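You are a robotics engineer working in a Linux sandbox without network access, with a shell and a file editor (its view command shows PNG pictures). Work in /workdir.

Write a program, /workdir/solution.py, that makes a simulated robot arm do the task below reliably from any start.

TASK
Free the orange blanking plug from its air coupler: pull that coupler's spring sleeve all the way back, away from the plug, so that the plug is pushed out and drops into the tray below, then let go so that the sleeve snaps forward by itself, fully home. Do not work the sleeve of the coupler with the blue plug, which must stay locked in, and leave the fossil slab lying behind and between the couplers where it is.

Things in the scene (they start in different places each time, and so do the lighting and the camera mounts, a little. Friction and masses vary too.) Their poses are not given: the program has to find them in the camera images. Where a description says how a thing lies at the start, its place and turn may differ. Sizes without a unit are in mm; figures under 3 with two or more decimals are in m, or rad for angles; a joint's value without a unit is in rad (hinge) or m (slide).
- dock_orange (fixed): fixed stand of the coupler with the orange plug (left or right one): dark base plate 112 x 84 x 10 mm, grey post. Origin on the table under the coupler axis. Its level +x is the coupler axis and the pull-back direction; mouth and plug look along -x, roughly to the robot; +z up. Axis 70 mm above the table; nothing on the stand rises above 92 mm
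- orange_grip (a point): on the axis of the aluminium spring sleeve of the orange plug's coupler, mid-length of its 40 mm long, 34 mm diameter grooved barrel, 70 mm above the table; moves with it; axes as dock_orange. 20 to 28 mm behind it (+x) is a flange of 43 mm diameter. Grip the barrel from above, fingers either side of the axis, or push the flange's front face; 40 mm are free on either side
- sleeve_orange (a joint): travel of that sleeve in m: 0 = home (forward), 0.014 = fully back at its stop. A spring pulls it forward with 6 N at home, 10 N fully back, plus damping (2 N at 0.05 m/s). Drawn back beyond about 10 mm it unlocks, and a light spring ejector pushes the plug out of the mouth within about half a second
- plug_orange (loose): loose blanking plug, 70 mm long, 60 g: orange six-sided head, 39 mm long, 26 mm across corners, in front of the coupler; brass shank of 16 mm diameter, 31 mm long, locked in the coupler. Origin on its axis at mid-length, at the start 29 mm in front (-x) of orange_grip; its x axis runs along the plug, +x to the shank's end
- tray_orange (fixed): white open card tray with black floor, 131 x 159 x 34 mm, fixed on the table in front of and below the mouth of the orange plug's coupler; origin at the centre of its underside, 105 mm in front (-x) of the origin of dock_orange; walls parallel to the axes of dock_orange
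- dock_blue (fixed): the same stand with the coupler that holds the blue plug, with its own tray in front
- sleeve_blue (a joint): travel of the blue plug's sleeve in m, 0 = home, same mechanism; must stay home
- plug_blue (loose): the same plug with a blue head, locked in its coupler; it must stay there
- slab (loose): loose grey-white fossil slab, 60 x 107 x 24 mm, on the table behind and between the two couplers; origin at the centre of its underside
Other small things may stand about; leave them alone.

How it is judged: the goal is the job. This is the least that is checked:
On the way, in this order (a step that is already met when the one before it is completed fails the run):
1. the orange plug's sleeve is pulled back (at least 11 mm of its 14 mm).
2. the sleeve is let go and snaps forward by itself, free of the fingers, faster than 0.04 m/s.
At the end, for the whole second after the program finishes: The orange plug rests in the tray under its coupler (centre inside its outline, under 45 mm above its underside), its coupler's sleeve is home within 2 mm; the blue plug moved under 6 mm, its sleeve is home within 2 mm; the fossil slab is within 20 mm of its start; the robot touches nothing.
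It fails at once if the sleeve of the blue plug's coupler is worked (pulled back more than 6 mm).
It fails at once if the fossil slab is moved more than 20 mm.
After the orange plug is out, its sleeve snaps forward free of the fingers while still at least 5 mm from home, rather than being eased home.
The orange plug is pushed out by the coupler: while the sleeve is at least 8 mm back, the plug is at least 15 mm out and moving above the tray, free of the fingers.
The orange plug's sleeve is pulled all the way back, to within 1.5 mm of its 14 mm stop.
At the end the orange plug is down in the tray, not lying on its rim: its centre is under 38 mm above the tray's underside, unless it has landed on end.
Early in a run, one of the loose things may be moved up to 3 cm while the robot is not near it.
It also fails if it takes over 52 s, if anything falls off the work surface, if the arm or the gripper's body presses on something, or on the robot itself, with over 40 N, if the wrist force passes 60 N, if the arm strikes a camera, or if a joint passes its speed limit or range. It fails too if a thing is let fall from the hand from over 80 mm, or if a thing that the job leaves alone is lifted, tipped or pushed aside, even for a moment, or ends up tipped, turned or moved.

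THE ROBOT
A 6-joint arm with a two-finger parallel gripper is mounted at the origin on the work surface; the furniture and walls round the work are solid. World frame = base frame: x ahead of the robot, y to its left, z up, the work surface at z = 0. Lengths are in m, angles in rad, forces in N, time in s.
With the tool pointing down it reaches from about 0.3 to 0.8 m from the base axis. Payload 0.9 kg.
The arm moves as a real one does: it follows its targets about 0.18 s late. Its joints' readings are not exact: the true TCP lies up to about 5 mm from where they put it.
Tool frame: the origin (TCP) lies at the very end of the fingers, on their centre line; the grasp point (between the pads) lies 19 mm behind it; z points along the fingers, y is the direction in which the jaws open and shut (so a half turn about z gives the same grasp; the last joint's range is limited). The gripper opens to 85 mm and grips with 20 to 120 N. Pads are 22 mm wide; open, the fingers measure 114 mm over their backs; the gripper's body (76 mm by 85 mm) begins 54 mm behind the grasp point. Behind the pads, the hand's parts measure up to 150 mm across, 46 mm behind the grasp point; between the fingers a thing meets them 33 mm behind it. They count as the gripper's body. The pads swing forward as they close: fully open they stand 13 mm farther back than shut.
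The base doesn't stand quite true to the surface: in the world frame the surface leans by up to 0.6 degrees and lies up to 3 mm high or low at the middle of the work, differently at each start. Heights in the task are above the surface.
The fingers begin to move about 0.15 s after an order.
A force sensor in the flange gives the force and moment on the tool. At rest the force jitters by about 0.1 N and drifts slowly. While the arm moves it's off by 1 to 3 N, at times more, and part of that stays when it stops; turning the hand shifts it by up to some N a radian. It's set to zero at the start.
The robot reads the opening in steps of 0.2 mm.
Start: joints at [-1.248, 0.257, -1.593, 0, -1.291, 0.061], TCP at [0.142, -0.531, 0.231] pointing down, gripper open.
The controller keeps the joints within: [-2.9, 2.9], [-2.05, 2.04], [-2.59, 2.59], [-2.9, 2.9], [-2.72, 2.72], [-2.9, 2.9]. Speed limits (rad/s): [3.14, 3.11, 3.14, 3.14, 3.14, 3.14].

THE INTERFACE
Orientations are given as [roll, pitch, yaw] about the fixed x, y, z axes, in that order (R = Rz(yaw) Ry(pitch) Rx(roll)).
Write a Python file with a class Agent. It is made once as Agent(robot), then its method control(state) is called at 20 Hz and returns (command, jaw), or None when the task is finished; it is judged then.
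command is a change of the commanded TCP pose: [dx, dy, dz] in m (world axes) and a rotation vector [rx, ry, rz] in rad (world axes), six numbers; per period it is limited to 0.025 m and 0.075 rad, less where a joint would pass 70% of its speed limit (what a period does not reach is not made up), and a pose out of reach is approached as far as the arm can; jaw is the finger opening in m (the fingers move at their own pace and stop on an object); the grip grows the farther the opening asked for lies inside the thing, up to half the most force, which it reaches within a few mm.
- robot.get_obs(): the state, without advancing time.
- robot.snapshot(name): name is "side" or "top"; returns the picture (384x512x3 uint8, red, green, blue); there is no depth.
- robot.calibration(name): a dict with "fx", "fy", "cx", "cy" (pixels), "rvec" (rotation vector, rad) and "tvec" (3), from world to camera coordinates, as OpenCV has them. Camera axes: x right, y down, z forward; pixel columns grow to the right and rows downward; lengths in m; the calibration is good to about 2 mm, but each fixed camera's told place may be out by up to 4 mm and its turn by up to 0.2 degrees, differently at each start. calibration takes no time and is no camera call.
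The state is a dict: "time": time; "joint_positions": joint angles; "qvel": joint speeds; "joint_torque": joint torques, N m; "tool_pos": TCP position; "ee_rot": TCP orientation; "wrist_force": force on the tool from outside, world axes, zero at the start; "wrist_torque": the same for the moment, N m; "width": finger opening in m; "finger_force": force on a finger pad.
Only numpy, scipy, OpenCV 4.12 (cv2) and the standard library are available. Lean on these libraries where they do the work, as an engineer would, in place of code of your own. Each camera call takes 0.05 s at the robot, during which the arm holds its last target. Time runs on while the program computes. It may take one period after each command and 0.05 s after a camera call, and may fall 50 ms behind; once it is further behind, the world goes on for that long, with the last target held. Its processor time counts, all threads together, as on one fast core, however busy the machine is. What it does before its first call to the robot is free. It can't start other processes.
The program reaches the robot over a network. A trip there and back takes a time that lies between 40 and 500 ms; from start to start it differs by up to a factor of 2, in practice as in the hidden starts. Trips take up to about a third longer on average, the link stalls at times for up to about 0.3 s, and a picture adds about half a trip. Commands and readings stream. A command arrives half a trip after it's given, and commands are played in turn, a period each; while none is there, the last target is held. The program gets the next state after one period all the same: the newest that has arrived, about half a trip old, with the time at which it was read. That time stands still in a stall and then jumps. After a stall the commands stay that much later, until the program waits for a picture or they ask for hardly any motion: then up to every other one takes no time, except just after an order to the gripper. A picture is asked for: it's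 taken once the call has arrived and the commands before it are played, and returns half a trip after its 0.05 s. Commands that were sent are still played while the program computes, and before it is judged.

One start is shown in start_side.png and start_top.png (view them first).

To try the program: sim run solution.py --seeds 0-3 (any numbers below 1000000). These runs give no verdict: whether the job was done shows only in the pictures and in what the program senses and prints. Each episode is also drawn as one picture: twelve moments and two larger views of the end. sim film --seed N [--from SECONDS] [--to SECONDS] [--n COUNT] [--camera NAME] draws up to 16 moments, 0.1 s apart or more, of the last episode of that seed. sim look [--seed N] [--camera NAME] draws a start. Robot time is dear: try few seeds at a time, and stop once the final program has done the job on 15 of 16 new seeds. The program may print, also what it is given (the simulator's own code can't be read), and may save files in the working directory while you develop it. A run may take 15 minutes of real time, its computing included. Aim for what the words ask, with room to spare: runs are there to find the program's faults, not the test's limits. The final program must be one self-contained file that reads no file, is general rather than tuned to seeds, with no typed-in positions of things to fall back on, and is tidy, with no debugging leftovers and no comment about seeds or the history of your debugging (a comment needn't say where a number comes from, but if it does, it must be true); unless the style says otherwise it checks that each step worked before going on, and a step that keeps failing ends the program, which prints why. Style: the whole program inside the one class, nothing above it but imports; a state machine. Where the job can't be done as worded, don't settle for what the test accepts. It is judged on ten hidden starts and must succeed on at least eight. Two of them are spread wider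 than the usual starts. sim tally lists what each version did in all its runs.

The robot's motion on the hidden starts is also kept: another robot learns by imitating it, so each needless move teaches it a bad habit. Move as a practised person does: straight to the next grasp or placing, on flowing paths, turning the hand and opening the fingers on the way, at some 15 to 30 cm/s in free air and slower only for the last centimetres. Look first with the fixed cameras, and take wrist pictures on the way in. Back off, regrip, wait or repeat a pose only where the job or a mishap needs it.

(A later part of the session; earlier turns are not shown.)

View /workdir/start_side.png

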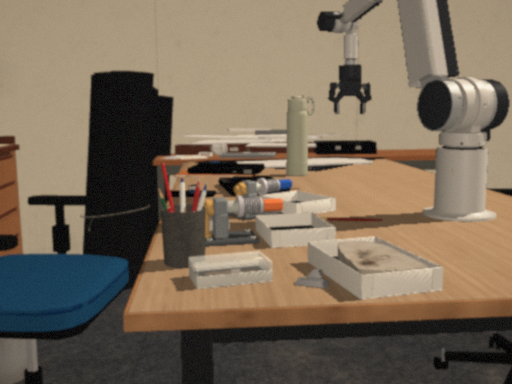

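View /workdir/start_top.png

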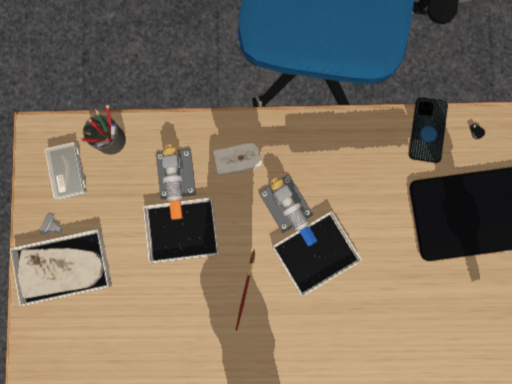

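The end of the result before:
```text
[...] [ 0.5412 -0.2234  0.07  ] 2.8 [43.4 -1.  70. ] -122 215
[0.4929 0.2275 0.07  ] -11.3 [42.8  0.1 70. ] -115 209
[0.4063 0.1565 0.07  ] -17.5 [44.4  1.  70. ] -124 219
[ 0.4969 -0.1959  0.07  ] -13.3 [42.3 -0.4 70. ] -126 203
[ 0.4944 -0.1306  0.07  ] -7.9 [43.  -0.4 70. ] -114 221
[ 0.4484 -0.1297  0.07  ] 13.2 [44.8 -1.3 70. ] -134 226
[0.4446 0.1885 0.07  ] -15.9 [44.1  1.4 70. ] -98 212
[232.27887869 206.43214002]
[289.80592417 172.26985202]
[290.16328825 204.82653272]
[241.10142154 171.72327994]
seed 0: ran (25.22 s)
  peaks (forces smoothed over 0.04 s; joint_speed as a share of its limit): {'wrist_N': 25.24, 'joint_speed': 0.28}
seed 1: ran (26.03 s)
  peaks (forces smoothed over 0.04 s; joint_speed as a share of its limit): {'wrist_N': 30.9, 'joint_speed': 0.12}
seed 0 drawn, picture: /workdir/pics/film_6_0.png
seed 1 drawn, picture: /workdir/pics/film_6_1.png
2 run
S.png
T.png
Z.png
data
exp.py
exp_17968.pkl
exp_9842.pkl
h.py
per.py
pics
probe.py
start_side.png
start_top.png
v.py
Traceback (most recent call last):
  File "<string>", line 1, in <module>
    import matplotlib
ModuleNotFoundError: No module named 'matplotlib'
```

```bash
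cd /workdir; cat > a.py <<'E'
import pickle,sys,numpy as np,cv2
np.set_printoptions(precision=1,suppress=True,linewidth=200)
I=[]
for f in sys.argv[1:]:
    log,R,pics=pickle.load(open(f,'rb'))
    g=[l for l in log if l[3]=='close'][0][1]
    print(f);cnt={}
    for st,p,j,ph in log:
        cnt[ph]=cnt.get(ph,0)+1
        if cnt[ph]%{'fly':8,'close':3,'centre':6,'hold':4,'pull':2,'wait':2,'up':5}.get(ph,1):continue
        print(ph,'%.2f'%st['time'],'cmd',(p-g)@R*1e3,'tcp',(st['tool_pos']-g)@R*1e3,'j %.1f w %.1f ff %.1f'%(j*1e3,st['width']*1e3,st['finger_force']),'F',st['wrist_force']@R,'T',st['wrist_torque']@R*10)
    I.append(np.vstack([np.hstack(pics[0::2]),np.hstack(pics[1::2])]))
cv2.imwrite('T.png',np.vstack(I)[...,::-1])
E
python3 a.py exp_17968.pkl exp_9842.pkl
```

View /workdir/T.png

View /workdir/pics/film_6_0.png

```text
exp_17968.pkl
fly 0.55 cmd [-229.8 -780.   172. ] tcp [-238.4 -809.2  174.7] j 85.0 w 85.0 ff 0.0 F [-0.1 -0.7  0. ] T [-0.5  0.1 -0.1]
fly 0.96 cmd [-206.8 -701.8  164.8] tcp [-228.7 -776.6  172.1] j 85.0 w 85.0 ff 0.0 F [-1.2 -1.2 -0.2] T [-0.4  0.3  0. ]
fly 1.36 cmd [-173.6 -589.1  154.4] tcp [-204.7 -697.   165.2] j 85.0 w 85.0 ff 0.0 F [-1.8  1.  -1.1] T [-0.4  0.5 -0.1]
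fly 1.76 cmd [-134.5 -456.5  142.2] tcp [-171.1 -583.9  155. ] j 85.0 w 85.0 ff 0.0 F [-2.3 -0.3 -1.3] T [-0.1  0.8  0.3]
fly 2.16 cmd [ -93.8 -318.5  129.4] tcp [-131.7 -451.5  143.5] j 85.0 w 85.0 ff 0.0 F [-3.5 -1.  -1.2] T [-0.3  0.7 -0. ]
fly 2.56 cmd [ -55.9 -189.6  117.5] tcp [ -93.8 -314.3  130.7] j 85.0 w 85.0 ff 0.0 F [-3.5 -1.6  0.6] T [-0.5  1.   0.1]
fly 2.96 cmd [-24.8 -84.2 107.8] tcp [ -56.4 -186.6  119.4] j 85.0 w 85.0 ff 0.0 F [-4.5 -2.2  0.5] T [-0.5  1.4  0.3]
fly 3.36 cmd [ -5.  -16.8 101.6] tcp [-25.1 -81.9 109.9] j 85.0 w 85.0 ff 0.0 F [-4.5 -4.1 -0.7] T [-1.   1.5  0.5]
fly 3.76 cmd [-0.  0. 98.] tcp [ -6.2 -16.3 103.7] j 85.0 w 85.0 ff 0.0 F [-4.5 -3.1  0.1] T [-0.8  1.7  0.6]
fly 4.16 cmd [-0.   0.  62.4] tcp [-0.5 -0.9 97.8] j 85.0 w 85.0 ff 0.0 F [-4.8 -4.2  0.1] T [-1.   1.7  0.5]
fly 4.56 cmd [ 0.   0.  15.6] tcp [ 0.5 -0.1 60.7] j 85.0 w 85.0 ff 0.0 F [-4.5 -2.  -0.5] T [-1.   1.5  0.3]
fly 4.96 cmd [ 0.  0. -0.] tcp [ 0.1 -0.3 15. ] j 85.0 w 85.0 ff 0.0 F [-4.9 -3.1 -0.1] T [-1.1  1.7  0.5]
fly 5.36 cmd [0. 0. 0.] tcp [ 0.3 -0.2  1. ] j 85.0 w 85.0 ff 0.0 F [-5.  -3.3  0.6] T [-1.1  1.5  0.2]
close 5.51 cmd [0. 0. 0.] tcp [ 0.3 -0.2  1. ] j 72.5 w 85.0 ff 0.0 F [-4.9 -3.4  0.4] T [-1.   1.6  0.4]
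close 5.65 cmd [0. 0. 0.] tcp [ 0.3 -0.2  0.9] j 60.0 w 85.0 ff 0.0 F [-5.2 -3.3  0.4] T [-1.1  1.7  0.4]
close 5.81 cmd [0. 0. 0.] tcp [ 0.2 -0.3  0.5] j 58.8 w 77.8 ff 0.0 F [-4.8 -2.9 -0.2] T [-1.   1.5  0.4]
close 5.96 cmd [0. 0. 0.] tcp [ 0.2 -0.3  0.5] j 57.6 w 65.3 ff 0.0 F [-4.9 -3.2 -0.2] T [-1.3  1.5  0.3]
close 6.11 cmd [0. 0. 0.] tcp [ 0.2 -0.3  0.5] j 56.4 w 59.3 ff 0.0 F [-4.7 -3.4  0.4] T [-0.9  1.5  0.2]
close 6.26 cmd [0. 0. 0.] tcp [ 0.2 -0.3  0.5] j 55.2 w 58.1 ff 0.0 F [-4.7 -3.2  0. ] T [-1.1  1.4  0.4]
close 6.41 cmd [0. 0. 0.] tcp [ 0.2 -0.3  0.5] j 54.0 w 56.9 ff 0.0 F [-4.6 -3.2 -0. ] T [-1.1  1.5  0.4]
close 6.56 cmd [0. 0. 0.] tcp [ 0.2 -0.3  0.5] j 52.8 w 55.7 ff 0.0 F [-4.6 -3.5 -0.2] T [-0.8  1.5  0.4]
close 6.70 cmd [0. 0. 0.] tcp [ 0.2 -0.3  0.5] j 51.6 w 54.5 ff 0.0 F [-4.7 -3.2  0.1] T [-0.9  1.4  0.3]
close 6.86 cmd [0. 0. 0.] tcp [ 0.  -0.4  0.4] j 50.4 w 53.3 ff 0.0 F [-5.2 -3.4 -0.1] T [-0.9  1.5  0.3]
close 7.01 cmd [0. 0. 0.] tcp [ 0.  -0.4  0.4] j 49.2 w 52.1 ff 0.0 F [-4.7 -3.4  0.1] T [-1.1  1.6  0.3]
close 7.16 cmd [0. 0. 0.] tcp [ 0.  -0.4  0.4] j 48.0 w 50.9 ff 0.0 F [-4.9 -3.1  0.1] T [-1.2  1.6  0.4]
close 7.31 cmd [0. 0. 0.] tcp [ 0.  -0.4  0.4] j 46.8 w 49.7 ff 0.0 F [-4.6 -3.2 -0.2] T [-1.2  1.6  0.2]
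close 7.46 cmd [0. 0. 0.] tcp [ 0.  -0.4  0.4] j 45.6 w 48.5 ff 0.0 F [-5.  -3.3  0.1] T [-1.   1.5  0.3]
close 7.60 cmd [0. 0. 0.] tcp [-0.  -0.4  0.4] j 44.4 w 47.3 ff 0.0 F [-4.8 -3.3  0. ] T [-0.9  1.5  0.3]
close 7.76 cmd [0. 0. 0.] tcp [ 0.  -0.4  0.4] j 43.2 w 46.1 ff 0.0 F [-4.7 -3.  -0.3] T [-0.9  1.5  0.3]
close 7.91 cmd [0. 0. 0.] tcp [ 0.  -0.4  0.4] j 42.0 w 44.9 ff 0.0 F [-4.8 -3.3 -0.2] T [-1.1  1.6  0.4]
close 8.06 cmd [0. 0. 0.] tcp [ 0.  -0.4  0.4] j 40.8 w 43.7 ff 0.0 F [-4.6 -3.1 -0.3] T [-1.   1.4  0.5]
close 8.21 cmd [0. 0. 0.] tcp [ 0.  -0.4  0.4] j 39.6 w 42.5 ff 0.0 F [-4.7 -3.1  0.2] T [-0.9  1.6  0.3]
close 8.36 cmd [0. 0. 0.] tcp [ 0.  -0.4  0.4] j 38.4 w 41.3 ff 0.0 F [-4.6 -3.3 -0. ] T [-1.   1.5  0.3]
close 8.51 cmd [0. 0. 0.] tcp [ 0.  -0.4  0.4] j 37.2 w 40.1 ff 0.0 F [-4.7 -3.  -0.2] T [-0.9  1.6  0.4]
close 8.66 cmd [0. 0. 0.] tcp [ 0.  -0.4  0.4] j 36.0 w 38.9 ff 0.0 F [-4.8 -3.2 -0.3] T [-1.1  1.4  0.3]
close 8.81 cmd [0. 0. 0.] tcp [ 0.1 -0.8  0.3] j 34.8 w 37.7 ff 1.8 F [-6.2 -6.8  3.1] T [-7.7  4.6  0.4]
close 8.96 cmd [0. 0. 0.] tcp [ 0.1 -1.3  0.2] j 33.6 w 36.5 ff 3.5 F [ -7.2 -10.3   6.4] T [-14.3   6.6   0.4]
close 9.11 cmd [0. 0. 0.] tcp [ 0.1 -1.9  0.3] j 32.4 w 35.3 ff 4.8 F [ -7.7 -13.1   8.3] T [-19.1   6.5   0.5]
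hold 9.36 cmd [0. 0. 0.] tcp [ 0.  -2.6  0.4] j 32.0 w 33.6 ff 17.3 F [ -7.7 -15.9  13.1] T [-25.6   7.    1.1]
hold 9.56 cmd [0. 0. 0.] tcp [ 0.  -2.6  0.5] j 32.0 w 32.9 ff 46.5 F [ -8.1 -15.4  18. ] T [-25.2   8.    1. ]
hold 9.76 cmd [0. 0. 0.] tcp [ 0.  -2.6  0.5] j 32.0 w 32.9 ff 46.5 F [ -8.2 -16.   18. ] T [-25.2   8.1   1. ]
hold 9.96 cmd [0. 0. 0.] tcp [ 0.  -2.6  0.5] j 32.0 w 32.9 ff 46.5 F [ -8.  -15.9  18.1] T [-25.5   7.9   1.1]
hold 10.16 cmd [0. 0. 0.] tcp [ 0.  -2.6  0.5] j 32.0 w 32.9 ff 46.5 F [ -8.1 -15.7  18.1] T [-25.1   7.9   1.2]
centre 11.05 cmd [ 0.  -0.9  0. ] tcp [ 0.  -2.6  0.5] j 31.0 w 32.9 ff 46.5 F [ -8.2 -15.8  18. ] T [-25.3   7.9   1. ]
centre 11.35 cmd [ 0.  -1.9  0. ] tcp [ 0.  -2.6  0.6] j 31.0 w 32.9 ff 58.1 F [ -9.1 -16.3  20.1] T [-26.3   9.3   1. ]
centre 11.64 cmd [ 0.  -2.9  0. ] tcp [ 0.  -2.6  0.5] j 31.0 w 32.9 ff 58.0 F [ -8.1 -14.9  22. ] T [-23.4   7.2   0.4]
centre 11.95 cmd [-0.  -3.6  0. ] tcp [ 0.  -2.7  0.5] j 31.0 w 32.9 ff 58.0 F [ -6.1 -10.3  20.3] T [-15.9   4.7   0.1]
centre 12.25 cmd [-0.  -4.1  0. ] tcp [ 0.1 -2.7  0.6] j 31.0 w 32.9 ff 57.9 F [-6.6 -7.  19.6] T [-10.8   5.6  -0.2]
centre 12.55 cmd [ 0.  -4.5  0. ] tcp [ 0.1 -2.7  0.6] j 31.0 w 32.9 ff 57.9 F [-6.9 -5.1 19.1] T [-7.3  6.1 -0.4]
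centre 12.85 cmd [ 0.  -4.7  0. ] tcp [ 0.1 -2.7  0.6] j 31.0 w 32.9 ff 57.9 F [-7.3 -3.6 18.5] T [-4.8  6.4 -0.4]
centre 13.15 cmd [ 0.  -4.9  0. ] tcp [ 0.1 -2.7  0.6] j 31.0 w 32.9 ff 57.8 F [-6.6 -3.  18.2] T [-4.1  6.2 -0.3]
centre 13.44 cmd [ 0.  -5.1  0. ] tcp [ 0.1 -2.7  0.6] j 31.0 w 32.9 ff 57.8 F [-7.1 -2.4 17.9] T [-3.3  6.3 -0.4]
centre 13.75 cmd [ 0.  -5.2  0. ] tcp [ 0.1 -2.7  0.6] j 31.0 w 32.9 ff 57.8 F [-7.2 -2.1 17.9] T [-2.4  6.  -0.6]
centre 14.05 cmd [ 0.  -5.3  0. ] tcp [ 0.1 -2.7  0.6] j 31.0 w 32.9 ff 57.8 F [-7.2 -1.6 17.6] T [-2.   6.1 -0.5]
centre 14.35 cmd [ 0.  -5.4  0. ] tcp [ 0.1 -2.7  0.6] j 31.0 w 32.9 ff 57.8 F [-6.8 -1.5 17.8] T [-1.5  5.7 -0.3]
centre 14.64 cmd [ 0.  -5.4  0. ] tcp [ 0.1 -2.7  0.6] j 31.0 w 32.9 ff 57.8 F [-6.8 -1.4 17.2] T [-1.1  5.9 -0.5]
centre 14.95 cmd [ 0.  -5.5  0. ] tcp [ 0.1 -2.7  0.6] j 31.0 w 32.9 ff 57.8 F [-6.9 -1.  17.2] T [-0.8  5.8 -0.4]
centre 15.25 cmd [ 0.  -5.6  0. ] tcp [ 0.1 -2.7  0.6] j 31.0 w 32.9 ff 57.8 F [-6.8 -0.6 17.6] T [-0.6  5.8 -0.3]
centre 15.55 cmd [ 0.  -5.6  0. ] tcp [ 0.1 -2.7  0.6] j 31.0 w 32.9 ff 57.8 F [-6.7 -0.9 17. ] T [-0.4  5.8 -0.2]
centre 15.85 cmd [ 0.  -5.6  0. ] tcp [ 0.1 -2.7  0.6] j 31.0 w 32.9 ff 57.8 F [-6.8 -0.3 17.4] T [-0.1  5.6 -0.5]
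centre 16.15 cmd [ 0.  -5.7  0. ] tcp [ 0.1 -2.7  0.6] j 31.0 w 32.9 ff 57.8 F [-6.8 -0.5 17.1] T [ 0.1  5.8 -0.5]
centre 16.40 cmd [ 0.  -5.7  0. ] tcp [ 0.1 -2.8  0.6] j 31.0 w 32.9 ff 57.8 F [-6.9 -0.5 17. ] T [ 0.3  5.8 -0.6]
centre 16.75 cmd [ 0.  -5.7  0. ] tcp [ 0.1 -2.7  0.6] j 31.0 w 32.9 ff 57.8 F [-7.  -0.  17.1] T [ 0.4  5.7 -0.5]
pull 16.85 cmd [ 0.1 -5.7  0. ] tcp [ 0.1 -2.7  0.6] j 31.0 w 32.9 ff 57.8 F [-6.9  0.  17.2] T [ 0.3  5.7 -0.4]
pull 16.95 cmd [ 0.5 -5.7  0. ] tcp [ 0.1 -2.7  0.6] j 31.0 w 32.9 ff 57.8 F [-6.7 -0.2 17.2] T [ 0.5  5.8 -0.5]
pull 17.05 cmd [ 1.1 -5.7  0. ] tcp [ 0.1 -2.7  0.6] j 31.0 w 32.9 ff 57.8 F [-6.7 -0.3 17. ] T [ 0.4  5.6 -0.5]
pull 17.15 cmd [ 1.9 -5.7  0. ] tcp [ 0.1 -2.8  0.6] j 31.0 w 32.9 ff 57.8 F [-7.1 -0.4 17. ] T [ 0.7  5.7 -0.4]
pull 17.25 cmd [ 2.8 -5.7  0. ] tcp [ 0.1 -2.8  0.6] j 31.0 w 32.9 ff 57.8 F [-7.6  0.5 17.4] T [ 1.4  6.2 -0.6]
pull 17.35 cmd [ 3.9 -5.7  0. ] tcp [ 0.1 -2.8  0.6] j 31.0 w 32.9 ff 57.9 F [-7.2  1.2 17.7] T [ 2.8  6.7 -0.6]
pull 17.45 cmd [ 5.1 -5.7  0. ] tcp [ 0.1 -2.8  0.6] j 31.0 w 32.9 ff 58.0 F [-7.9  2.3 18.7] T [ 4.5  7.4 -0.5]
pull 17.55 cmd [ 6.3 -5.7  0. ] tcp [ 0.1 -2.8  0.6] j 31.0 w 32.9 ff 57.8 F [-10.8   1.4  16.6] T [ 2.7 12.9 -0.3]
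pull 17.65 cmd [ 7.7 -5.7  0. ] tcp [ 0.3 -2.7  0.6] j 31.0 w 32.6 ff 58.3 F [-11.5   1.6  11.5] T [ 3.4 13.8 -0.5]
pull 17.75 cmd [ 9.  -5.7  0. ] tcp [ 1.1 -2.8  0.6] j 31.0 w 32.6 ff 58.3 F [-12.4   1.8  12.3] T [ 3.4 14.3 -0.3]
pull 17.84 cmd [10.3 -5.7  0. ] tcp [ 2.1 -2.8  0.6] j 31.0 w 32.6 ff 58.3 F [-12.8   2.2  12.9] T [ 3.4 15.1 -0.3]
pull 17.95 cmd [11.7 -5.7  0. ] tcp [ 3.3 -2.8  0.6] j 31.0 w 32.6 ff 58.3 F [-13.1   2.2  13.4] T [ 3.1 15.6 -0.4]
pull 18.05 cmd [12.9 -5.7  0. ] tcp [ 4.5 -2.7  0.6] j 31.0 w 32.6 ff 58.3 F [-13.    1.7  13.9] T [ 3.2 16.2 -0.5]
pull 18.14 cmd [14.1 -5.7  0. ] tcp [ 5.7 -2.8  0.6] j 31.0 w 32.6 ff 58.4 F [-13.6   1.4  14.2] T [ 3.2 16.6 -0.4]
pull 18.25 cmd [15.2 -5.7  0. ] tcp [ 7.  -2.8  0.6] j 31.0 w 32.6 ff 58.4 F [-14.4   0.9  14. ] T [ 2.9 17.6 -0.3]
pull 18.35 cmd [16.1 -5.7  0. ] tcp [ 8.2 -2.7  0.6] j 31.0 w 32.6 ff 58.5 F [-14.1   0.9  14.2] T [ 2.6 17.8 -0.5]
pull 18.45 cmd [16.9 -5.7  0. ] tcp [ 9.6 -2.7  0.6] j 31.0 w 32.6 ff 58.4 F [-14.5   0.9  14.5] T [ 2.9 18.  -0.2]
pull 18.55 cmd [17.5 -5.7  0. ] tcp [10.5 -2.7  0.5] j 31.0 w 32.6 ff 59.9 F [-14.7   0.9  15.5] T [ 5.2 18.5  1.3]
pull 18.65 cmd [17.9 -5.7  0. ] tcp [11.3 -2.7  0.3] j 31.0 w 32.6 ff 60.0 F [-14.8   1.   13.1] T [ 5.6 18.5  1.5]
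pull 18.75 cmd [18.  -5.7  0. ] tcp [12.2 -2.7  0.3] j 31.0 w 32.6 ff 60.0 F [-15.1   0.7  13.2] T [ 5.9 19.   1.3]
wait 18.85 cmd [18.  -5.7  0. ] tcp [12.9 -2.7  0.3] j 31.0 w 32.6 ff 60.0 F [-15.2   0.8  13.4] T [ 6.  19.3  1.2]
wait 18.95 cmd [18.  -5.7  0. ] tcp [13.4 -2.7  0.3] j 31.0 w 32.6 ff 60.0 F [-14.9   0.8  13.2] T [ 5.9 19.1  1.2]
wait 19.05 cmd [18.  -5.7  0. ] tcp [13.8 -2.7  0.3] j 31.0 w 32.6 ff 60.0 F [-14.5   0.5  13.5] T [ 5.7 19.2  1.3]
wait 19.15 cmd [18.  -5.7  0. ] tcp [13.9 -2.7  0.3] j 31.0 w 32.6 ff 60.0 F [-14.5   0.7  13.3] T [ 5.7 19.   1.3]
wait 19.24 cmd [18.  -5.7  0. ] tcp [13.9 -2.7  0.3] j 31.0 w 32.6 ff 60.0 F [-15.1   0.8  13.4] T [ 5.7 19.   1.2]
wait 19.35 cmd [18.  -5.7  0. ] tcp [13.9 -2.7  0.3] j 31.0 w 32.6 ff 60.0 F [-14.9   0.7  13.3] T [ 5.8 19.1  1.2]
wait 19.45 cmd [18.  -5.7  0. ] tcp [13.9 -2.7  0.3] j 31.0 w 32.6 ff 60.0 F [-15.1   0.6  13.5] T [ 5.8 19.1  1.4]
wait 19.55 cmd [18.  -5.7  0. ] tcp [13.9 -2.7  0.3] j 31.0 w 32.6 ff 60.0 F [-14.9   0.5  13. ] T [ 5.6 19.3  1.4]
wait 19.65 cmd [18.  -5.7  0. ] tcp [13.9 -2.7  0.3] j 31.0 w 32.6 ff 60.0 F [-14.8   0.6  13.3] T [ 5.8 19.1  1.1]
wait 19.75 cmd [18.  -5.7  0. ] tcp [13.9 -2.7  0.3] j 31.0 w 32.6 ff 60.0 F [-14.8   0.5  13.1] T [ 5.8 19.2  1.2]
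wait 19.85 cmd [18.  -5.7  0. ] tcp [13.9 -2.7  0.3] j 31.0 w 32.6 ff 60.0 F [-14.9   0.7  13.2] T [ 5.6 19.1  1.3]
wait 19.94 cmd [18.  -5.7  0. ] tcp [13.9 -2.7  0.3] j 31.0 w 32.6 ff 60.0 F [-14.9   0.8  13.2] T [ 5.7 19.1  1.2]
open 20.00 cmd [18.  -5.7  0. ] tcp [13.9 -2.7  0.3] j 75.0 w 32.6 ff 60.0 F [-14.8   0.8  13.3] T [ 5.9 19.2  1.3]
open 20.62 cmd [18.  -5.7  0. ] tcp [13.9 -2.7  0.3] j 75.0 w 32.6 ff 60.0 F [-14.8   0.8  13.2] T [ 5.8 19.1  1.1]
open 20.66 cmd [18.  -5.7  0. ] tcp [13.9 -2.7  0.3] j 75.0 w 32.6 ff 60.0 F [-15.    0.7  13.1] T [ 5.9 19.2  1.2]
open 20.72 cmd [18.  -5.7  0. ] tcp [13.9 -2.7  0.3] j 75.0 w 32.6 ff 60.0 F [-14.9   0.7  13.5] T [ 5.9 19.2  1.3]
open 20.77 cmd [18.  -5.7  0. ] tcp [13.9 -2.7  0.3] j 75.0 w 32.6 ff 60.0 F [-14.9   0.8  13.4] T [ 6.  19.   1.4]
open 20.82 cmd [18.  -5.7  0. ] tcp [13.9 -2.7  0.3] j 75.0 w 32.6 ff 60.0 F [-14.6   0.8  13.3] T [ 5.8 19.2  1.3]
open 20.87 cmd [18.  -5.7  0. ] tcp [13.9 -2.7  0.3] j 75.0 w 32.6 ff 60.0 F [-15.    0.8  13.1] T [ 5.8 19.   1.3]
open 20.92 cmd [18.  -5.7  0. ] tcp [14. -3. -0.] j 75.0 w 37.4 ff 0.0 F [-5.3 -3.7  0. ] T [-1.4  1.5  0.4]
open 20.97 cmd [18.  -5.7  0. ] tcp [14.1 -3.8 -0.7] j 75.0 w 44.6 ff 2.9 F [-9.9 -5.5  1.1] T [-5.9 11.5  1.3]
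open 21.02 cmd [18.  -5.7  0. ] tcp [14.6 -4.6 -1.2] j 75.0 w 52.1 ff 0.0 F [-5.  -2.5  0. ] T [-0.6  1.4  0.6]
open 21.07 cmd [18.  -5.7  0. ] tcp [15.  -5.3 -1.4] j 75.0 w 59.5 ff 0.0 F [-4.7 -3.2 -0.2] T [-0.8  1.7  0.4]
open 21.11 cmd [18.  -5.7  0. ] tcp [15.6 -5.7 -1.2] j 75.0 w 65.5 ff 0.0 F [-4.6 -3.1  0.2] T [-1.   1.5  0.4]
open 21.17 cmd [18.  -5.7  0. ] tcp [16.4 -5.9 -0.8] j 75.0 w 73.7 ff 0.0 F [-4.9 -2.9  0.3] T [-1.   1.6  0.4]
open 21.22 cmd [18.  -5.7  0. ] tcp [16.9 -6.  -0.6] j 75.0 w 74.9 ff 0.0 F [-4.3 -3.   0.5] T [-0.8  1.7  0.3]
open 21.27 cmd [18.  -5.7  0. ] tcp [17.3 -6.1 -0.4] j 75.0 w 74.9 ff 0.0 F [-4.9 -2.7  0.2] T [-1.   1.7  0.4]
open 21.32 cmd [18.  -5.7  0. ] tcp [17.5 -6.1 -0.2] j 75.0 w 74.9 ff 0.0 F [-5.5 -2.5 -0.5] T [-0.8  1.8  0.3]
open 21.37 cmd [18.  -5.7  0. ] tcp [17.7 -6.2 -0.1] j 75.0 w 74.9 ff 0.0 F [-5.3 -2.7  0.2] T [-0.9  1.8  0.5]
open 21.42 cmd [18.  -5.7  0. ] tcp [17.9 -6.2 -0. ] j 75.0 w 74.9 ff 0.0 F [-5.3 -2.6  0.2] T [-0.6  1.7  0.4]
open 21.47 cmd [18.  -5.7  0. ] tcp [17.9 -6.2  0. ] j 75.0 w 74.9 ff 0.0 F [-5.4 -2.9 -0.2] T [-0.8  1.9  0.4]
open 21.52 cmd [18.  -5.7  0. ] tcp [18.  -6.1  0.1] j 75.0 w 74.9 ff 0.0 F [-5.2 -2.8  0.3] T [-0.8  1.7  0.5]
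open 21.57 cmd [18.  -5.7  0. ] tcp [18.1 -6.1  0.1] j 75.0 w 74.9 ff 0.0 F [-4.9 -2.3 -0.2] T [-0.7  1.8  0.5]
open 21.61 cmd [18.  -5.7  0. ] tcp [18.1 -6.1  0.1] j 75.0 w 74.9 ff 0.0 F [-5.3 -2.6 -0.4] T [-0.9  1.7  0.4]
open 21.67 cmd [18.  -5.7  0. ] tcp [18.1 -6.1  0.2] j 75.0 w 74.9 ff 0.0 F [-5.  -2.5 -0.3] T [-0.6  1.8  0.3]
open 21.72 cmd [18.  -5.7  0. ] tcp [18.2 -6.1  0.2] j 75.0 w 74.9 ff 0.0 F [-4.8 -2.5 -0.2] T [-0.9  1.9  0.2]
up 21.97 cmd [18.  -5.7 15.6] tcp [18.2 -6.   0.2] j 75.0 w 74.9 ff 0.0 F [-4.9 -2.6 -0. ] T [-0.8  1.7  0.6]
up 22.22 cmd [18.  -5.7 50. ] tcp [17.8 -6.3  2.2] j 75.0 w 74.9 ff 0.0 F [-4.9 -2.9 -1.2] T [-1.   1.9  0.4]
up 22.47 cmd [18.  -5.7 84.4] tcp [18.3 -6.  31. ] j 75.0 w 74.9 ff 0.0 F [-5.6 -3.  -0.9] T [-0.9  1.5  0.3]
up 22.72 cmd [ 18.   -5.7 100. ] tcp [18.6 -5.8 67.9] j 75.0 w 74.9 ff 0.0 F [-4.5 -3.3 -0.4] T [-1.1  1.6  0.4]
up 22.97 cmd [ 18.   -5.7 100. ] tcp [18.5 -5.8 94.6] j 75.0 w 74.9 ff 0.0 F [-5.3 -4.  -0.4] T [-1.4  1.5  0.2]
up 23.22 cmd [ 18.   -5.7 100. ] tcp [18.1 -6.1 99.9] j 75.0 w 74.9 ff 0.0 F [-4.9 -3.1 -0.6] T [-1.2  1.6  0.2]
exp_9842.pkl
fly 0.68 cmd [-344.3 -217.3  172. ] tcp [-357.3 -225.7  175. ] j 85.0 w 85.4 ff 0.0 F [-0.2  0.3 -0.2] T [ 0.  -0.1 -0. ]
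fly 1.05 cmd [-309.8 -195.5  164.8] tcp [-351.1 -222.4  175. ] j 85.0 w 85.0 ff 0.0 F [-0.6 -0.4  0.7] T [ 0.   0.  -0.1]
fly 1.48 cmd [-260.1 -164.1  154.4] tcp [-319.5 -202.   167.6] j 85.0 w 85.0 ff 0.0 F [1.2 0.7 0.4] T [-0.   0.1  0. ]
fly 1.88 cmd [-201.6 -127.2  142.2] tcp [-274.1 -173.4  158. ] j 85.0 w 85.0 ff 0.0 F [1.6 1.3 1.2] T [-0.2  0.   0.2]
fly 2.27 cmd [-140.6  -88.7  129.4] tcp [-217.5 -137.8  146.2] j 85.0 w 85.0 ff 0.0 F [2.8 1.5 1. ] T [ 0.  -0.2  0.3]
fly 2.67 cmd [-83.7 -52.8 117.5] tcp [-156.8  -99.5  133.6] j 85.0 w 85.0 ff 0.0 F [2.7 2.1 0.9] T [ 0.1 -0.2  0.6]
fly 3.07 cmd [-37.2 -23.4 107.8] tcp [-99.3 -63.5 123.8] j 85.0 w 85.0 ff 0.0 F [1.4 3.5 0.1] T [ 0.3 -0.1  0.7]
fly 3.48 cmd [ -7.4  -4.7 101.6] tcp [-49.2 -30.3 112. ] j 85.0 w 85.0 ff 0.0 F [3.1 4.3 0.2] T [ 0.4 -0.3  0.7]
fly 3.88 cmd [ 0.  0. 98.] tcp [-14.3  -9.  103.3] j 85.0 w 85.0 ff 0.0 F [ 2.   5.4 -0.5] T [ 0.3 -0.2  0.8]
fly 4.28 cmd [ 0.   0.  62.4] tcp [ -0.5  -0.7 100.3] j 85.0 w 85.0 ff 0.0 F [ 2.1  5.1 -0.1] T [ 0.2 -0.2  1. ]
fly 4.67 cmd [ 0.   0.  15.6] tcp [ 0.7 -1.  75.3] j 85.0 w 85.0 ff 0.0 F [2.3 4.4 0.1] T [ 0.1 -0.1  1.1]
fly 5.08 cmd [ 0.  0. -0.] tcp [ 0.1 -0.3 27.5] j 85.0 w 85.0 ff 0.0 F [1.8 5.5 0.1] T [ 0.1 -0.2  0.8]
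fly 5.47 cmd [0. 0. 0.] tcp [-0.1 -0.2  1.5] j 85.0 w 85.0 ff 0.0 F [1.9 5.1 0.5] T [ 0.3 -0.4  0.8]
close 5.62 cmd [0. 0. 0.] tcp [ 0.2 -0.4  1. ] j 72.5 w 85.0 ff 0.0 F [2.  5.2 0.6] T [ 0.1 -0.2  0.6]
close 5.77 cmd [0. 0. 0.] tcp [ 0.2 -0.4  0.8] j 60.0 w 85.0 ff 0.0 F [1.7 5.3 0.5] T [ 0.3 -0.1  0.9]
close 5.92 cmd [0. 0. 0.] tcp [ 0.1 -0.3  0.7] j 58.8 w 85.0 ff 0.0 F [1.8 4.8 0.5] T [ 0.3 -0.2  0.9]
close 6.07 cmd [0. 0. 0.] tcp [ 0.1 -0.3  0.6] j 57.6 w 77.0 ff 0.0 F [1.9 5.2 0.4] T [ 0.4 -0.2  0.9]
close 6.22 cmd [0. 0. 0.] tcp [ 0.  -0.3  0.6] j 56.4 w 63.8 ff 0.0 F [2.3 5.2 0.6] T [ 0.1 -0.3  0.9]
close 6.35 cmd [0. 0. 0.] tcp [ 0.  -0.3  0.6] j 55.2 w 59.3 ff 0.0 F [1.7 5.  0.2] T [ 0.3 -0.1  0.8]
close 6.53 cmd [0. 0. 0.] tcp [ 0.  -0.3  0.6] j 54.0 w 57.8 ff 0.0 F [2.  4.8 0.5] T [ 0.3 -0.1  0.9]
close 6.67 cmd [0. 0. 0.] tcp [ 0.  -0.3  0.6] j 52.8 w 56.9 ff 0.0 F [1.7 5.2 1. ] T [ 0.3 -0.2  0.9]
close 6.81 cmd [0. 0. 0.] tcp [ 0.  -0.3  0.6] j 51.6 w 55.7 ff 0.0 F [2.1 5.5 0.4] T [ 0.3 -0.4  1. ]
close 6.97 cmd [0. 0. 0.] tcp [ 0.  -0.3  0.6] j 50.4 w 54.2 ff 0.0 F [1.6 5.2 0.6] T [ 0.3 -0.2  1. ]
close 7.12 cmd [0. 0. 0.] tcp [ 0.  -0.3  0.6] j 49.2 w 53.0 ff 0.0 F [2.  5.2 0.8] T [ 0.2 -0.3  0.9]
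close 7.28 cmd [0. 0. 0.] tcp [ 0.  -0.3  0.6] j 48.0 w 51.8 ff 0.0 F [2.  5.  0.4] T [ 0.4 -0.2  1. ]
close 7.42 cmd [0. 0. 0.] tcp [ 0.  -0.3  0.6] j 46.8 w 50.9 ff 0.0 F [1.6 5.2 0.4] T [ 0.3 -0.1  0.9]
close 7.56 cmd [0. 0. 0.] tcp [ 0.  -0.3  0.6] j 45.6 w 49.7 ff 0.0 F [1.9 5.1 0.6] T [ 0.2 -0.4  0.8]
close 7.72 cmd [0. 0. 0.] tcp [ 0.  -0.3  0.6] j 44.4 w 48.2 ff 0.0 F [2.1 5.2 0.4] T [ 0.3 -0.2  1.1]
close 7.88 cmd [0. 0. 0.] tcp [ 0.  -0.3  0.6] j 43.2 w 47.0 ff 0.0 F [2.1 5.2 0.5] T [ 0.4 -0.5  0.7]
close 8.03 cmd [0. 0. 0.] tcp [ 0.1 -0.4  0.6] j 42.0 w 45.8 ff 1.2 F [0.7 3.4 1.5] T [-4.3  1.7  1. ]
close 8.18 cmd [0. 0. 0.] tcp [ 0.1 -0.8  0.7] j 40.8 w 44.6 ff 3.9 F [-2.  -1.9  5. ] T [-14.3   7.2   0.6]
close 8.32 cmd [0. 0. 0.] tcp [ 0.1 -1.3  0.8] j 39.6 w 43.4 ff 5.3 F [-3.  -4.6  7. ] T [-19.4   9.1   0.7]
close 8.45 cmd [0. 0. 0.] tcp [ 0.1 -1.8  0.9] j 38.4 w 42.5 ff 5.7 F [-3.1 -5.7  7.9] T [-21.4   9.3   0.7]
close 8.62 cmd [0. 0. 0.] tcp [ 0.1 -2.4  1. ] j 37.2 w 41.3 ff 7.9 F [ -4.1 -10.2  10.7] T [-29.6  11.2   0.4]
close 8.76 cmd [0. 0. 0.] tcp [ 0.2 -3.   1.1] j 36.0 w 40.3 ff 7.9 F [ -4.1 -10.5  12.1] T [-30.2  11.3   0.3]
hold 9.01 cmd [0. 0. 0.] tcp [ 0.5 -3.9  1.3] j 35.6 w 38.2 ff 10.0 F [ -4.3 -14.5  12.2] T [-37.4  11.1   0.2]
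hold 9.22 cmd [0. 0. 0.] tcp [ 0.9 -4.6  1.5] j 35.6 w 36.7 ff 11.8 F [ -4.1 -18.   10.8] T [-43.3  11.4   0.2]
hold 9.43 cmd [0. 0. 0.] tcp [ 1.  -5.   1.6] j 35.6 w 36.0 ff 12.4 F [ -4.3 -18.6  10.1] T [-45.1  11.4   0.2]
hold 9.62 cmd [0. 0. 0.] tcp [ 1.  -5.   1.6] j 35.6 w 36.0 ff 12.4 F [ -4.1 -18.9  10.3] T [-45.3  11.4   0.3]
hold 9.82 cmd [0. 0. 0.] tcp [ 1.  -5.   1.6] j 35.6 w 36.0 ff 12.4 F [ -4.3 -18.8  10.1] T [-45.4  11.3   0.3]
centre 11.07 cmd [ 0.  -1.1  0. ] tcp [ 1.  -5.   1.6] j 34.4 w 36.0 ff 12.4 F [ -4.1 -19.   10.1] T [-45.2  11.3   0.2]
centre 11.37 cmd [ 0.  -2.3  0. ] tcp [ 0.9 -5.3  1.6] j 33.2 w 35.3 ff 12.1 F [ -3.7 -18.5   8.9] T [-44.2  10.8   0.3]
centre 11.66 cmd [ 0.  -3.3  0. ] tcp [ 0.9 -5.9  1.8] j 32.0 w 34.3 ff 9.9 F [ -3.5 -14.7   8.7] T [-36.4  10.8   0.3]
centre 11.97 cmd [-0.  -3.9  0. ] tcp [ 0.9 -6.3  1.8] j 31.0 w 33.4 ff 27.3 F [-4. -8. 14.] T [-25.2  10.9   0.3]
centre 12.28 cmd [-0.  -4.3  0. ] tcp [ 0.9 -6.3  1.9] j 31.0 w 32.6 ff 55.0 F [-4.  -4.6 17.4] T [-19.4  11.1   0.4]
centre 12.57 cmd [ 0.  -4.5  0. ] tcp [ 0.9 -6.4  1.9] j 31.0 w 32.6 ff 58.3 F [-4.  -2.5 18.8] T [-16.5  10.9   0.6]
centre 12.87 cmd [ 0.  -4.6  0. ] tcp [ 0.9 -6.4  1.9] j 31.0 w 32.6 ff 58.4 F [-4.1 -1.5 19.2] T [-15.   10.8   0.6]
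centre 13.18 cmd [ 0.  -4.6  0. ] tcp [ 0.9 -6.4  1.9] j 31.0 w 32.6 ff 58.4 F [-4.  -0.9 19.6] T [-13.9  10.7   0.6]
centre 13.47 cmd [ 0.  -4.7  0. ] tcp [ 0.9 -6.4  1.9] j 31.0 w 32.6 ff 58.4 F [-4.2 -0.5 20.1] T [-13.4  10.8   0.6]
centre 13.78 cmd [ 0.  -4.7  0. ] tcp [ 0.9 -6.4  1.9] j 31.0 w 32.6 ff 58.5 F [-3.8 -0.1 20. ] T [-13.2  10.7   0.7]
centre 14.07 cmd [ 0.  -4.7  0. ] tcp [ 0.9 -6.4  1.9] j 31.0 w 32.6 ff 58.5 F [-4.  -0.3 20.5] T [-12.9  10.9   0.8]
centre 14.38 cmd [ 0.  -4.7  0. ] tcp [ 0.9 -6.4  1.9] j 31.0 w 32.6 ff 58.5 F [-4.   0.  20.4] T [-12.7  10.7   0.8]
centre 14.68 cmd [ 0.  -4.7  0. ] tcp [ 0.9 -6.4  1.9] j 31.0 w 32.6 ff 58.5 F [-3.8 -0.1 19.9] T [-12.5  10.7   0.8]
centre 14.97 cmd [ 0.  -4.7  0. ] tcp [ 0.9 -6.4  1.9] j 31.0 w 32.6 ff 58.5 F [-3.9  0.1 20.1] T [-12.5  10.6   0.6]
centre 15.28 cmd [ 0.  -4.7  0. ] tcp [ 0.9 -6.4  1.9] j 31.0 w 32.6 ff 58.5 F [-4.2  0.2 20.2] T [-12.5  10.7   0.6]
centre 15.57 cmd [ 0.  -4.7  0. ] tcp [ 0.9 -6.4  1.9] j 31.0 w 32.6 ff 58.5 F [-3.9 -0.  20.4] T [-12.7  10.8   0.7]
centre 15.85 cmd [ 0.  -4.7  0. ] tcp [ 0.9 -6.4  1.9] j 31.0 w 32.6 ff 58.5 F [-3.7  0.1 20.6] T [-12.5  10.7   0.7]
centre 16.17 cmd [ 0.  -4.7  0. ] tcp [ 0.9 -6.4  1.9] j 31.0 w 32.6 ff 58.5 F [-3.8 -0.  20.4] T [-12.5  10.7   0.8]
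centre 16.48 cmd [ 0.  -4.7  0. ] tcp [ 0.9 -6.4  1.9] j 31.0 w 32.6 ff 58.5 F [-4.1 -0.  20.3] T [-12.4  10.7   0.6]
centre 16.77 cmd [ 0.  -4.7  0. ] tcp [ 0.9 -6.4  1.9] j 31.0 w 32.6 ff 58.5 F [-3.9 -0.2 20.2] T [-12.5  10.6   0.8]
pull 16.86 cmd [ 0.1 -4.7  0. ] tcp [ 0.9 -6.4  1.9] j 31.0 w 32.6 ff 58.5 F [-4.   0.1 20.1] T [-12.5  10.9   0.7]
pull 16.98 cmd [ 0.5 -4.7  0. ] tcp [ 0.9 -6.4  1.9] j 31.0 w 32.6 ff 58.5 F [-3.9 -0.1 20. ] T [-12.6  10.7   0.4]
pull 17.07 cmd [ 1.1 -4.7  0. ] tcp [ 0.9 -6.4  1.9] j 31.0 w 32.6 ff 58.5 F [-4.  -0.3 19.9] T [-12.7  10.8   0.7]
pull 17.18 cmd [ 1.9 -4.7  0. ] tcp [ 0.9 -6.4  1.9] j 31.0 w 32.6 ff 58.5 F [-4.  0. 20.] T [-12.5  10.6   0.6]
pull 17.27 cmd [ 2.8 -4.7  0. ] tcp [ 0.9 -6.4  1.9] j 31.0 w 32.6 ff 58.5 F [-3.9 -0.  20.2] T [-12.7  10.8   0.7]
pull 17.35 cmd [ 3.9 -4.7  0. ] tcp [ 0.9 -6.4  1.9] j 31.0 w 32.6 ff 58.4 F [-4.1  0.4 19.3] T [-12.   10.8   0.7]
pull 17.48 cmd [ 5.1 -4.7  0. ] tcp [ 1.  -6.4  1.9] j 31.0 w 32.6 ff 58.6 F [-4.4  1.5 21.5] T [-10.7  11.2   0.7]
pull 17.57 cmd [ 6.3 -4.7  0. ] tcp [ 1.2 -6.4  1.9] j 31.0 w 32.6 ff 58.7 F [-4.5  2.5 22.5] T [-8.3 11.3  0.9]
pull 17.68 cmd [ 7.7 -4.7  0. ] tcp [ 1.5 -6.4  1.9] j 31.0 w 32.6 ff 58.9 F [-5.   4.5 23.7] T [-5.2 11.6  1.6]
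pull 17.77 cmd [ 9.  -4.7  0. ] tcp [ 1.8 -6.4  1.9] j 31.0 w 32.6 ff 59.1 F [-4.9  6.6 25.2] T [-2.  12.1  2.2]
pull 17.88 cmd [10.3 -4.7  0. ] tcp [ 2.6 -6.4  1.9] j 31.0 w 32.6 ff 59.1 F [-5.2  6.5 25.5] T [-2.  12.5  2.3]
pull 17.98 cmd [11.7 -4.7  0. ] tcp [ 3.7 -6.4  1.9] j 31.0 w 32.6 ff 59.1 F [-5.9  6.5 25.7] T [-2.1 13.3  2.1]
pull 18.07 cmd [12.9 -4.7  0. ] tcp [ 4.8 -6.4  1.8] j 31.0 w 32.6 ff 59.2 F [-6.   6.6 26.1] T [-2.3 14.   2.2]
pull 18.18 cmd [14.1 -4.7  0. ] tcp [ 6.  -6.4  1.8] j 31.0 w 32.6 ff 59.2 F [-6.6  5.6 26. ] T [-2.7 14.5  2.2]
pull 18.27 cmd [15.2 -4.7  0. ] tcp [ 7.3 -6.4  1.8] j 31.0 w 32.6 ff 59.2 F [-6.6  5.4 26.1] T [-3.  15.5  2.1]
pull 18.38 cmd [16.1 -4.7  0. ] tcp [ 8.6 -6.4  1.8] j 31.0 w 32.6 ff 59.2 F [-7.2  5.2 26.6] T [-3.2 15.4  2.2]
pull 18.47 cmd [16.9 -4.7  0. ] tcp [ 9.8 -6.3  1.7] j 31.0 w 32.6 ff 59.7 F [-8.   3.4 24.7] T [-3.8 16.8  2.1]
pull 18.57 cmd [17.5 -4.7  0. ] tcp [10.7 -6.3  1.4] j 31.0 w 32.6 ff 60.1 F [-7.9  3.  21.6] T [-3.7 17.3  2.4]
pull 18.67 cmd [17.9 -4.7  0. ] tcp [11.6 -6.3  1.3] j 31.0 w 32.6 ff 60.4 F [-7.7  2.4 21.7] T [-3.8 17.1  2.4]
pull 18.77 cmd [18.  -4.7  0. ] tcp [12.7 -6.3  1.3] j 31.0 w 32.6 ff 60.4 F [-8.1  2.5 22. ] T [-4.2 17.7  2.6]
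wait 18.88 cmd [18.  -4.7  0. ] tcp [13.6 -6.3  1.3] j 31.0 w 32.6 ff 60.4 F [-8.4  2.3 22.3] T [-4.3 18.2  2.4]
wait 18.98 cmd [18.  -4.7  0. ] tcp [14.2 -6.2  1.2] j 31.0 w 32.6 ff 60.5 F [-11.3  -0.4  23.4] T [-8.8 23.5  2.3]
wait 19.07 cmd [18.  -4.7  0. ] tcp [14.2 -6.2  1.2] j 31.0 w 32.6 ff 60.8 F [-12.6  -0.   24.8] T [-7.8 26.1  2.6]
wait 19.17 cmd [18.  -4.7  0. ] tcp [14.2 -6.2  1.2] j 31.0 w 32.6 ff 60.9 F [-14.1  -0.2  25.6] T [-8.4 28.3  3. ]
wait 19.27 cmd [18.  -4.7  0. ] tcp [14.2 -6.2  1.2] j 31.0 w 32.6 ff 60.9 F [-14.6  -0.3  25.8] T [-8.4 29.   2.9]
wait 19.37 cmd [18.  -4.7  0. ] tcp [14.2 -6.2  1.2] j 31.0 w 32.6 ff 60.9 F [-14.6  -0.3  25.8] T [-8.5 28.9  2.9]
wait 19.47 cmd [18.  -4.7  0. ] tcp [14.2 -6.2  1.2] j 31.0 w 32.6 ff 60.9 F [-14.6  -0.2  25.9] T [-8.4 29.   2.6]
wait 19.57 cmd [18.  -4.7  0. ] tcp [14.2 -6.2  1.2] j 31.0 w 32.6 ff 60.9 F [-14.4  -0.1  26. ] T [-8.5 28.9  2.8]
wait 19.66 cmd [18.  -4.7  0. ] tcp [14.2 -6.2  1.2] j 31.0 w 32.6 ff 60.9 F [-14.6  -0.2  26. ] T [-8.4 29.   2.8]
wait 19.77 cmd [18.  -4.7  0. ] tcp [14.2 -6.2  1.2] j 31.0 w 32.6 ff 60.9 F [-14.6  -0.1  25.5] T [-8.4 29.   3.2]
wait 19.88 cmd [18.  -4.7  0. ] tcp [14.2 -6.2  1.2] j 31.0 w 32.6 ff 60.9 F [-14.2   0.   25.9] T [-8.4 29.1  2.9]
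wait 19.98 cmd [18.  -4.7  0. ] tcp [14.2 -6.2  1.2] j 31.0 w 32.6 ff 60.9 F [-14.5  -0.2  25.7] T [-8.5 29.2  3. ]
open 20.02 cmd [18.  -4.7  0. ] tcp [14.2 -6.2  1.2] j 75.0 w 32.6 ff 60.9 F [-14.4   0.1  25.6] T [-8.3 29.1  3.1]
open 21.01 cmd [18.  -4.7  0. ] tcp [14.2 -6.2  1.2] j 75.0 w 32.6 ff 60.9 F [-14.7  -0.1  25.6] T [-8.5 28.9  2.9]
open 21.05 cmd [18.  -4.7  0. ] tcp [14.2 -6.2  1.2] j 75.0 w 32.6 ff 60.9 F [-14.4  -0.1  25.9] T [-8.6 28.9  2.9]
open 21.10 cmd [18.  -4.7  0. ] tcp [14.2 -6.2  1.2] j 75.0 w 32.6 ff 60.9 F [-14.6  -0.2  25.9] T [-8.5 29.1  2.8]
open 21.16 cmd [18.  -4.7  0. ] tcp [14.2 -6.2  1.2] j 75.0 w 32.6 ff 60.9 F [-14.5  -0.2  25.9] T [-8.5 28.9  2.8]
open 21.20 cmd [18.  -4.7  0. ] tcp [14.2 -6.2  1.2] j 75.0 w 32.6 ff 60.9 F [-14.3   0.   26. ] T [-8.5 29.   2.8]
open 21.26 cmd [18.  -4.7  0. ] tcp [14.2 -6.2  1.2] j 75.0 w 32.6 ff 60.9 F [-14.3  -0.2  25.8] T [-8.3 28.9  2.9]
open 21.28 cmd [18.  -4.7  0. ] tcp [14.2 -6.2  1.2] j 75.0 w 32.6 ff 60.9 F [-14.4  -0.3  26. ] T [-8.3 29.   3. ]
open 21.36 cmd [18.  -4.7  0. ] tcp [14.2 -6.2  1.2] j 75.0 w 32.6 ff 60.9 F [-14.4   0.1  25.5] T [-8.5 29.2  2.9]
open 21.40 cmd [18.  -4.7  0. ] tcp [14.4 -6.   0.9] j 75.0 w 35.0 ff 0.0 F [1.1 4.6 0.3] T [0.6 0.4 0.8]
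open 21.45 cmd [18.  -4.7  0. ] tcp [15.7 -5.   0.1] j 75.0 w 42.2 ff 0.0 F [ 1.9  4.9 -0.1] T [ 0.5 -0.2  1. ]
open 21.50 cmd [18.  -4.7  0. ] tcp [16.  -4.3 -0.5] j 75.0 w 49.4 ff 0.0 F [1.6 5.3 0.3] T [ 0.4 -0.2  0.8]
open 21.55 cmd [18.  -4.7  0. ] tcp [16.1 -3.9 -0.8] j 75.0 w 56.9 ff 0.0 F [2.4 5.4 0.5] T [ 0.4 -0.2  0.9]
open 21.61 cmd [18.  -4.7  0. ] tcp [16.2 -3.7 -1. ] j 75.0 w 65.3 ff 0.0 F [2.1 4.8 0.7] T [ 0.2 -0.2  0.7]
open 21.66 cmd [18.  -4.7  0. ] tcp [16.3 -3.7 -0.9] j 75.0 w 72.2 ff 0.0 F [2.2 5.1 0.2] T [ 0.3 -0.1  1.1]
open 21.71 cmd [18.  -4.7  0. ] tcp [16.7 -3.8 -0.7] j 75.0 w 74.9 ff 0.0 F [1.9 5.1 0.5] T [ 0.3 -0.4  0.8]
open 21.76 cmd [18.  -4.7  0. ] tcp [17.  -4.1 -0.5] j 75.0 w 74.9 ff 0.0 F [2.2 5.2 0.5] T [ 0.5 -0.2  0.9]
open 21.81 cmd [18.  -4.7  0. ] tcp [17.3 -4.3 -0.3] j 75.0 w 74.9 ff 0.0 F [2.4 4.8 0.5] T [ 0.3 -0.3  0.8]
open 21.86 cmd [18.  -4.7  0. ] tcp [17.5 -4.4 -0.1] j 75.0 w 74.9 ff 0.0 F [2.3 5.6 0.6] T [ 0.3 -0.1  0.8]
open 21.91 cmd [18.  -4.7  0. ] tcp [17.7 -4.5 -0. ] j 75.0 w 74.9 ff 0.0 F [2.  5.1 0. ] T [ 0.2 -0.2  0.9]
open 21.95 cmd [18.  -4.7  0. ] tcp [17.8 -4.6  0.1] j 75.0 w 74.9 ff 0.0 F [ 2.3  5.1 -0. ] T [ 0.2 -0.1  0.9]
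open 22.01 cmd [18.  -4.7  0. ] tcp [17.9 -4.6  0.1] j 75.0 w 74.9 ff 0.0 F [ 2.4  5.2 -0.1] T [ 0.3 -0.2  1. ]
open 22.05 cmd [18.  -4.7  0. ] tcp [17.9 -4.7  0.2] j 75.0 w 74.9 ff 0.0 F [ 2.3  4.8 -0. ] T [ 0.3 -0.1  0.9]
open 22.11 cmd [18.  -4.7  0. ] tcp [18.  -4.7  0.2] j 75.0 w 74.9 ff 0.0 F [ 2.2  5.4 -0.1] T [ 0.4 -0.2  0.8]
up 22.36 cmd [18.  -4.7 15.6] tcp [18.1 -4.8  0.3] j 75.0 w 74.9 ff 0.0 F [2.2 5.1 0.3] T [ 0.1 -0.3  0.9]
up 22.61 cmd [18.  -4.7 50. ] tcp [18.3 -4.9  0.4] j 75.0 w 74.9 ff 0.0 F [2.2 5.4 0.3] T [0.4 0.  1.1]
up 22.85 cmd [18.  -4.7 84.4] tcp [17.7 -4.4 14.4] j 75.0 w 74.9 ff 0.0 F [ 2.9  5.3 -0.7] T [ 0.3 -0.   0.8]
up 23.08 cmd [ 18.   -4.7 100. ] tcp [18.5 -5.1 47.3] j 75.0 w 74.9 ff 0.0 F [ 3.2  6.1 -1. ] T [ 0.3 -0.1  1.1]
up 23.36 cmd [ 18.   -4.7 100. ] tcp [18.6 -5.2 84.4] j 75.0 w 74.9 ff 0.0 F [1.7 5.1 0.5] T [ 0.3 -0.1  0.8]
up 23.60 cmd [ 18.   -4.7 100. ] tcp [18.4 -5.  99.1] j 75.0 w 74.9 ff 0.0 F [2.4 5.2 0.1] T [ 0.2 -0.1  1.1]
```

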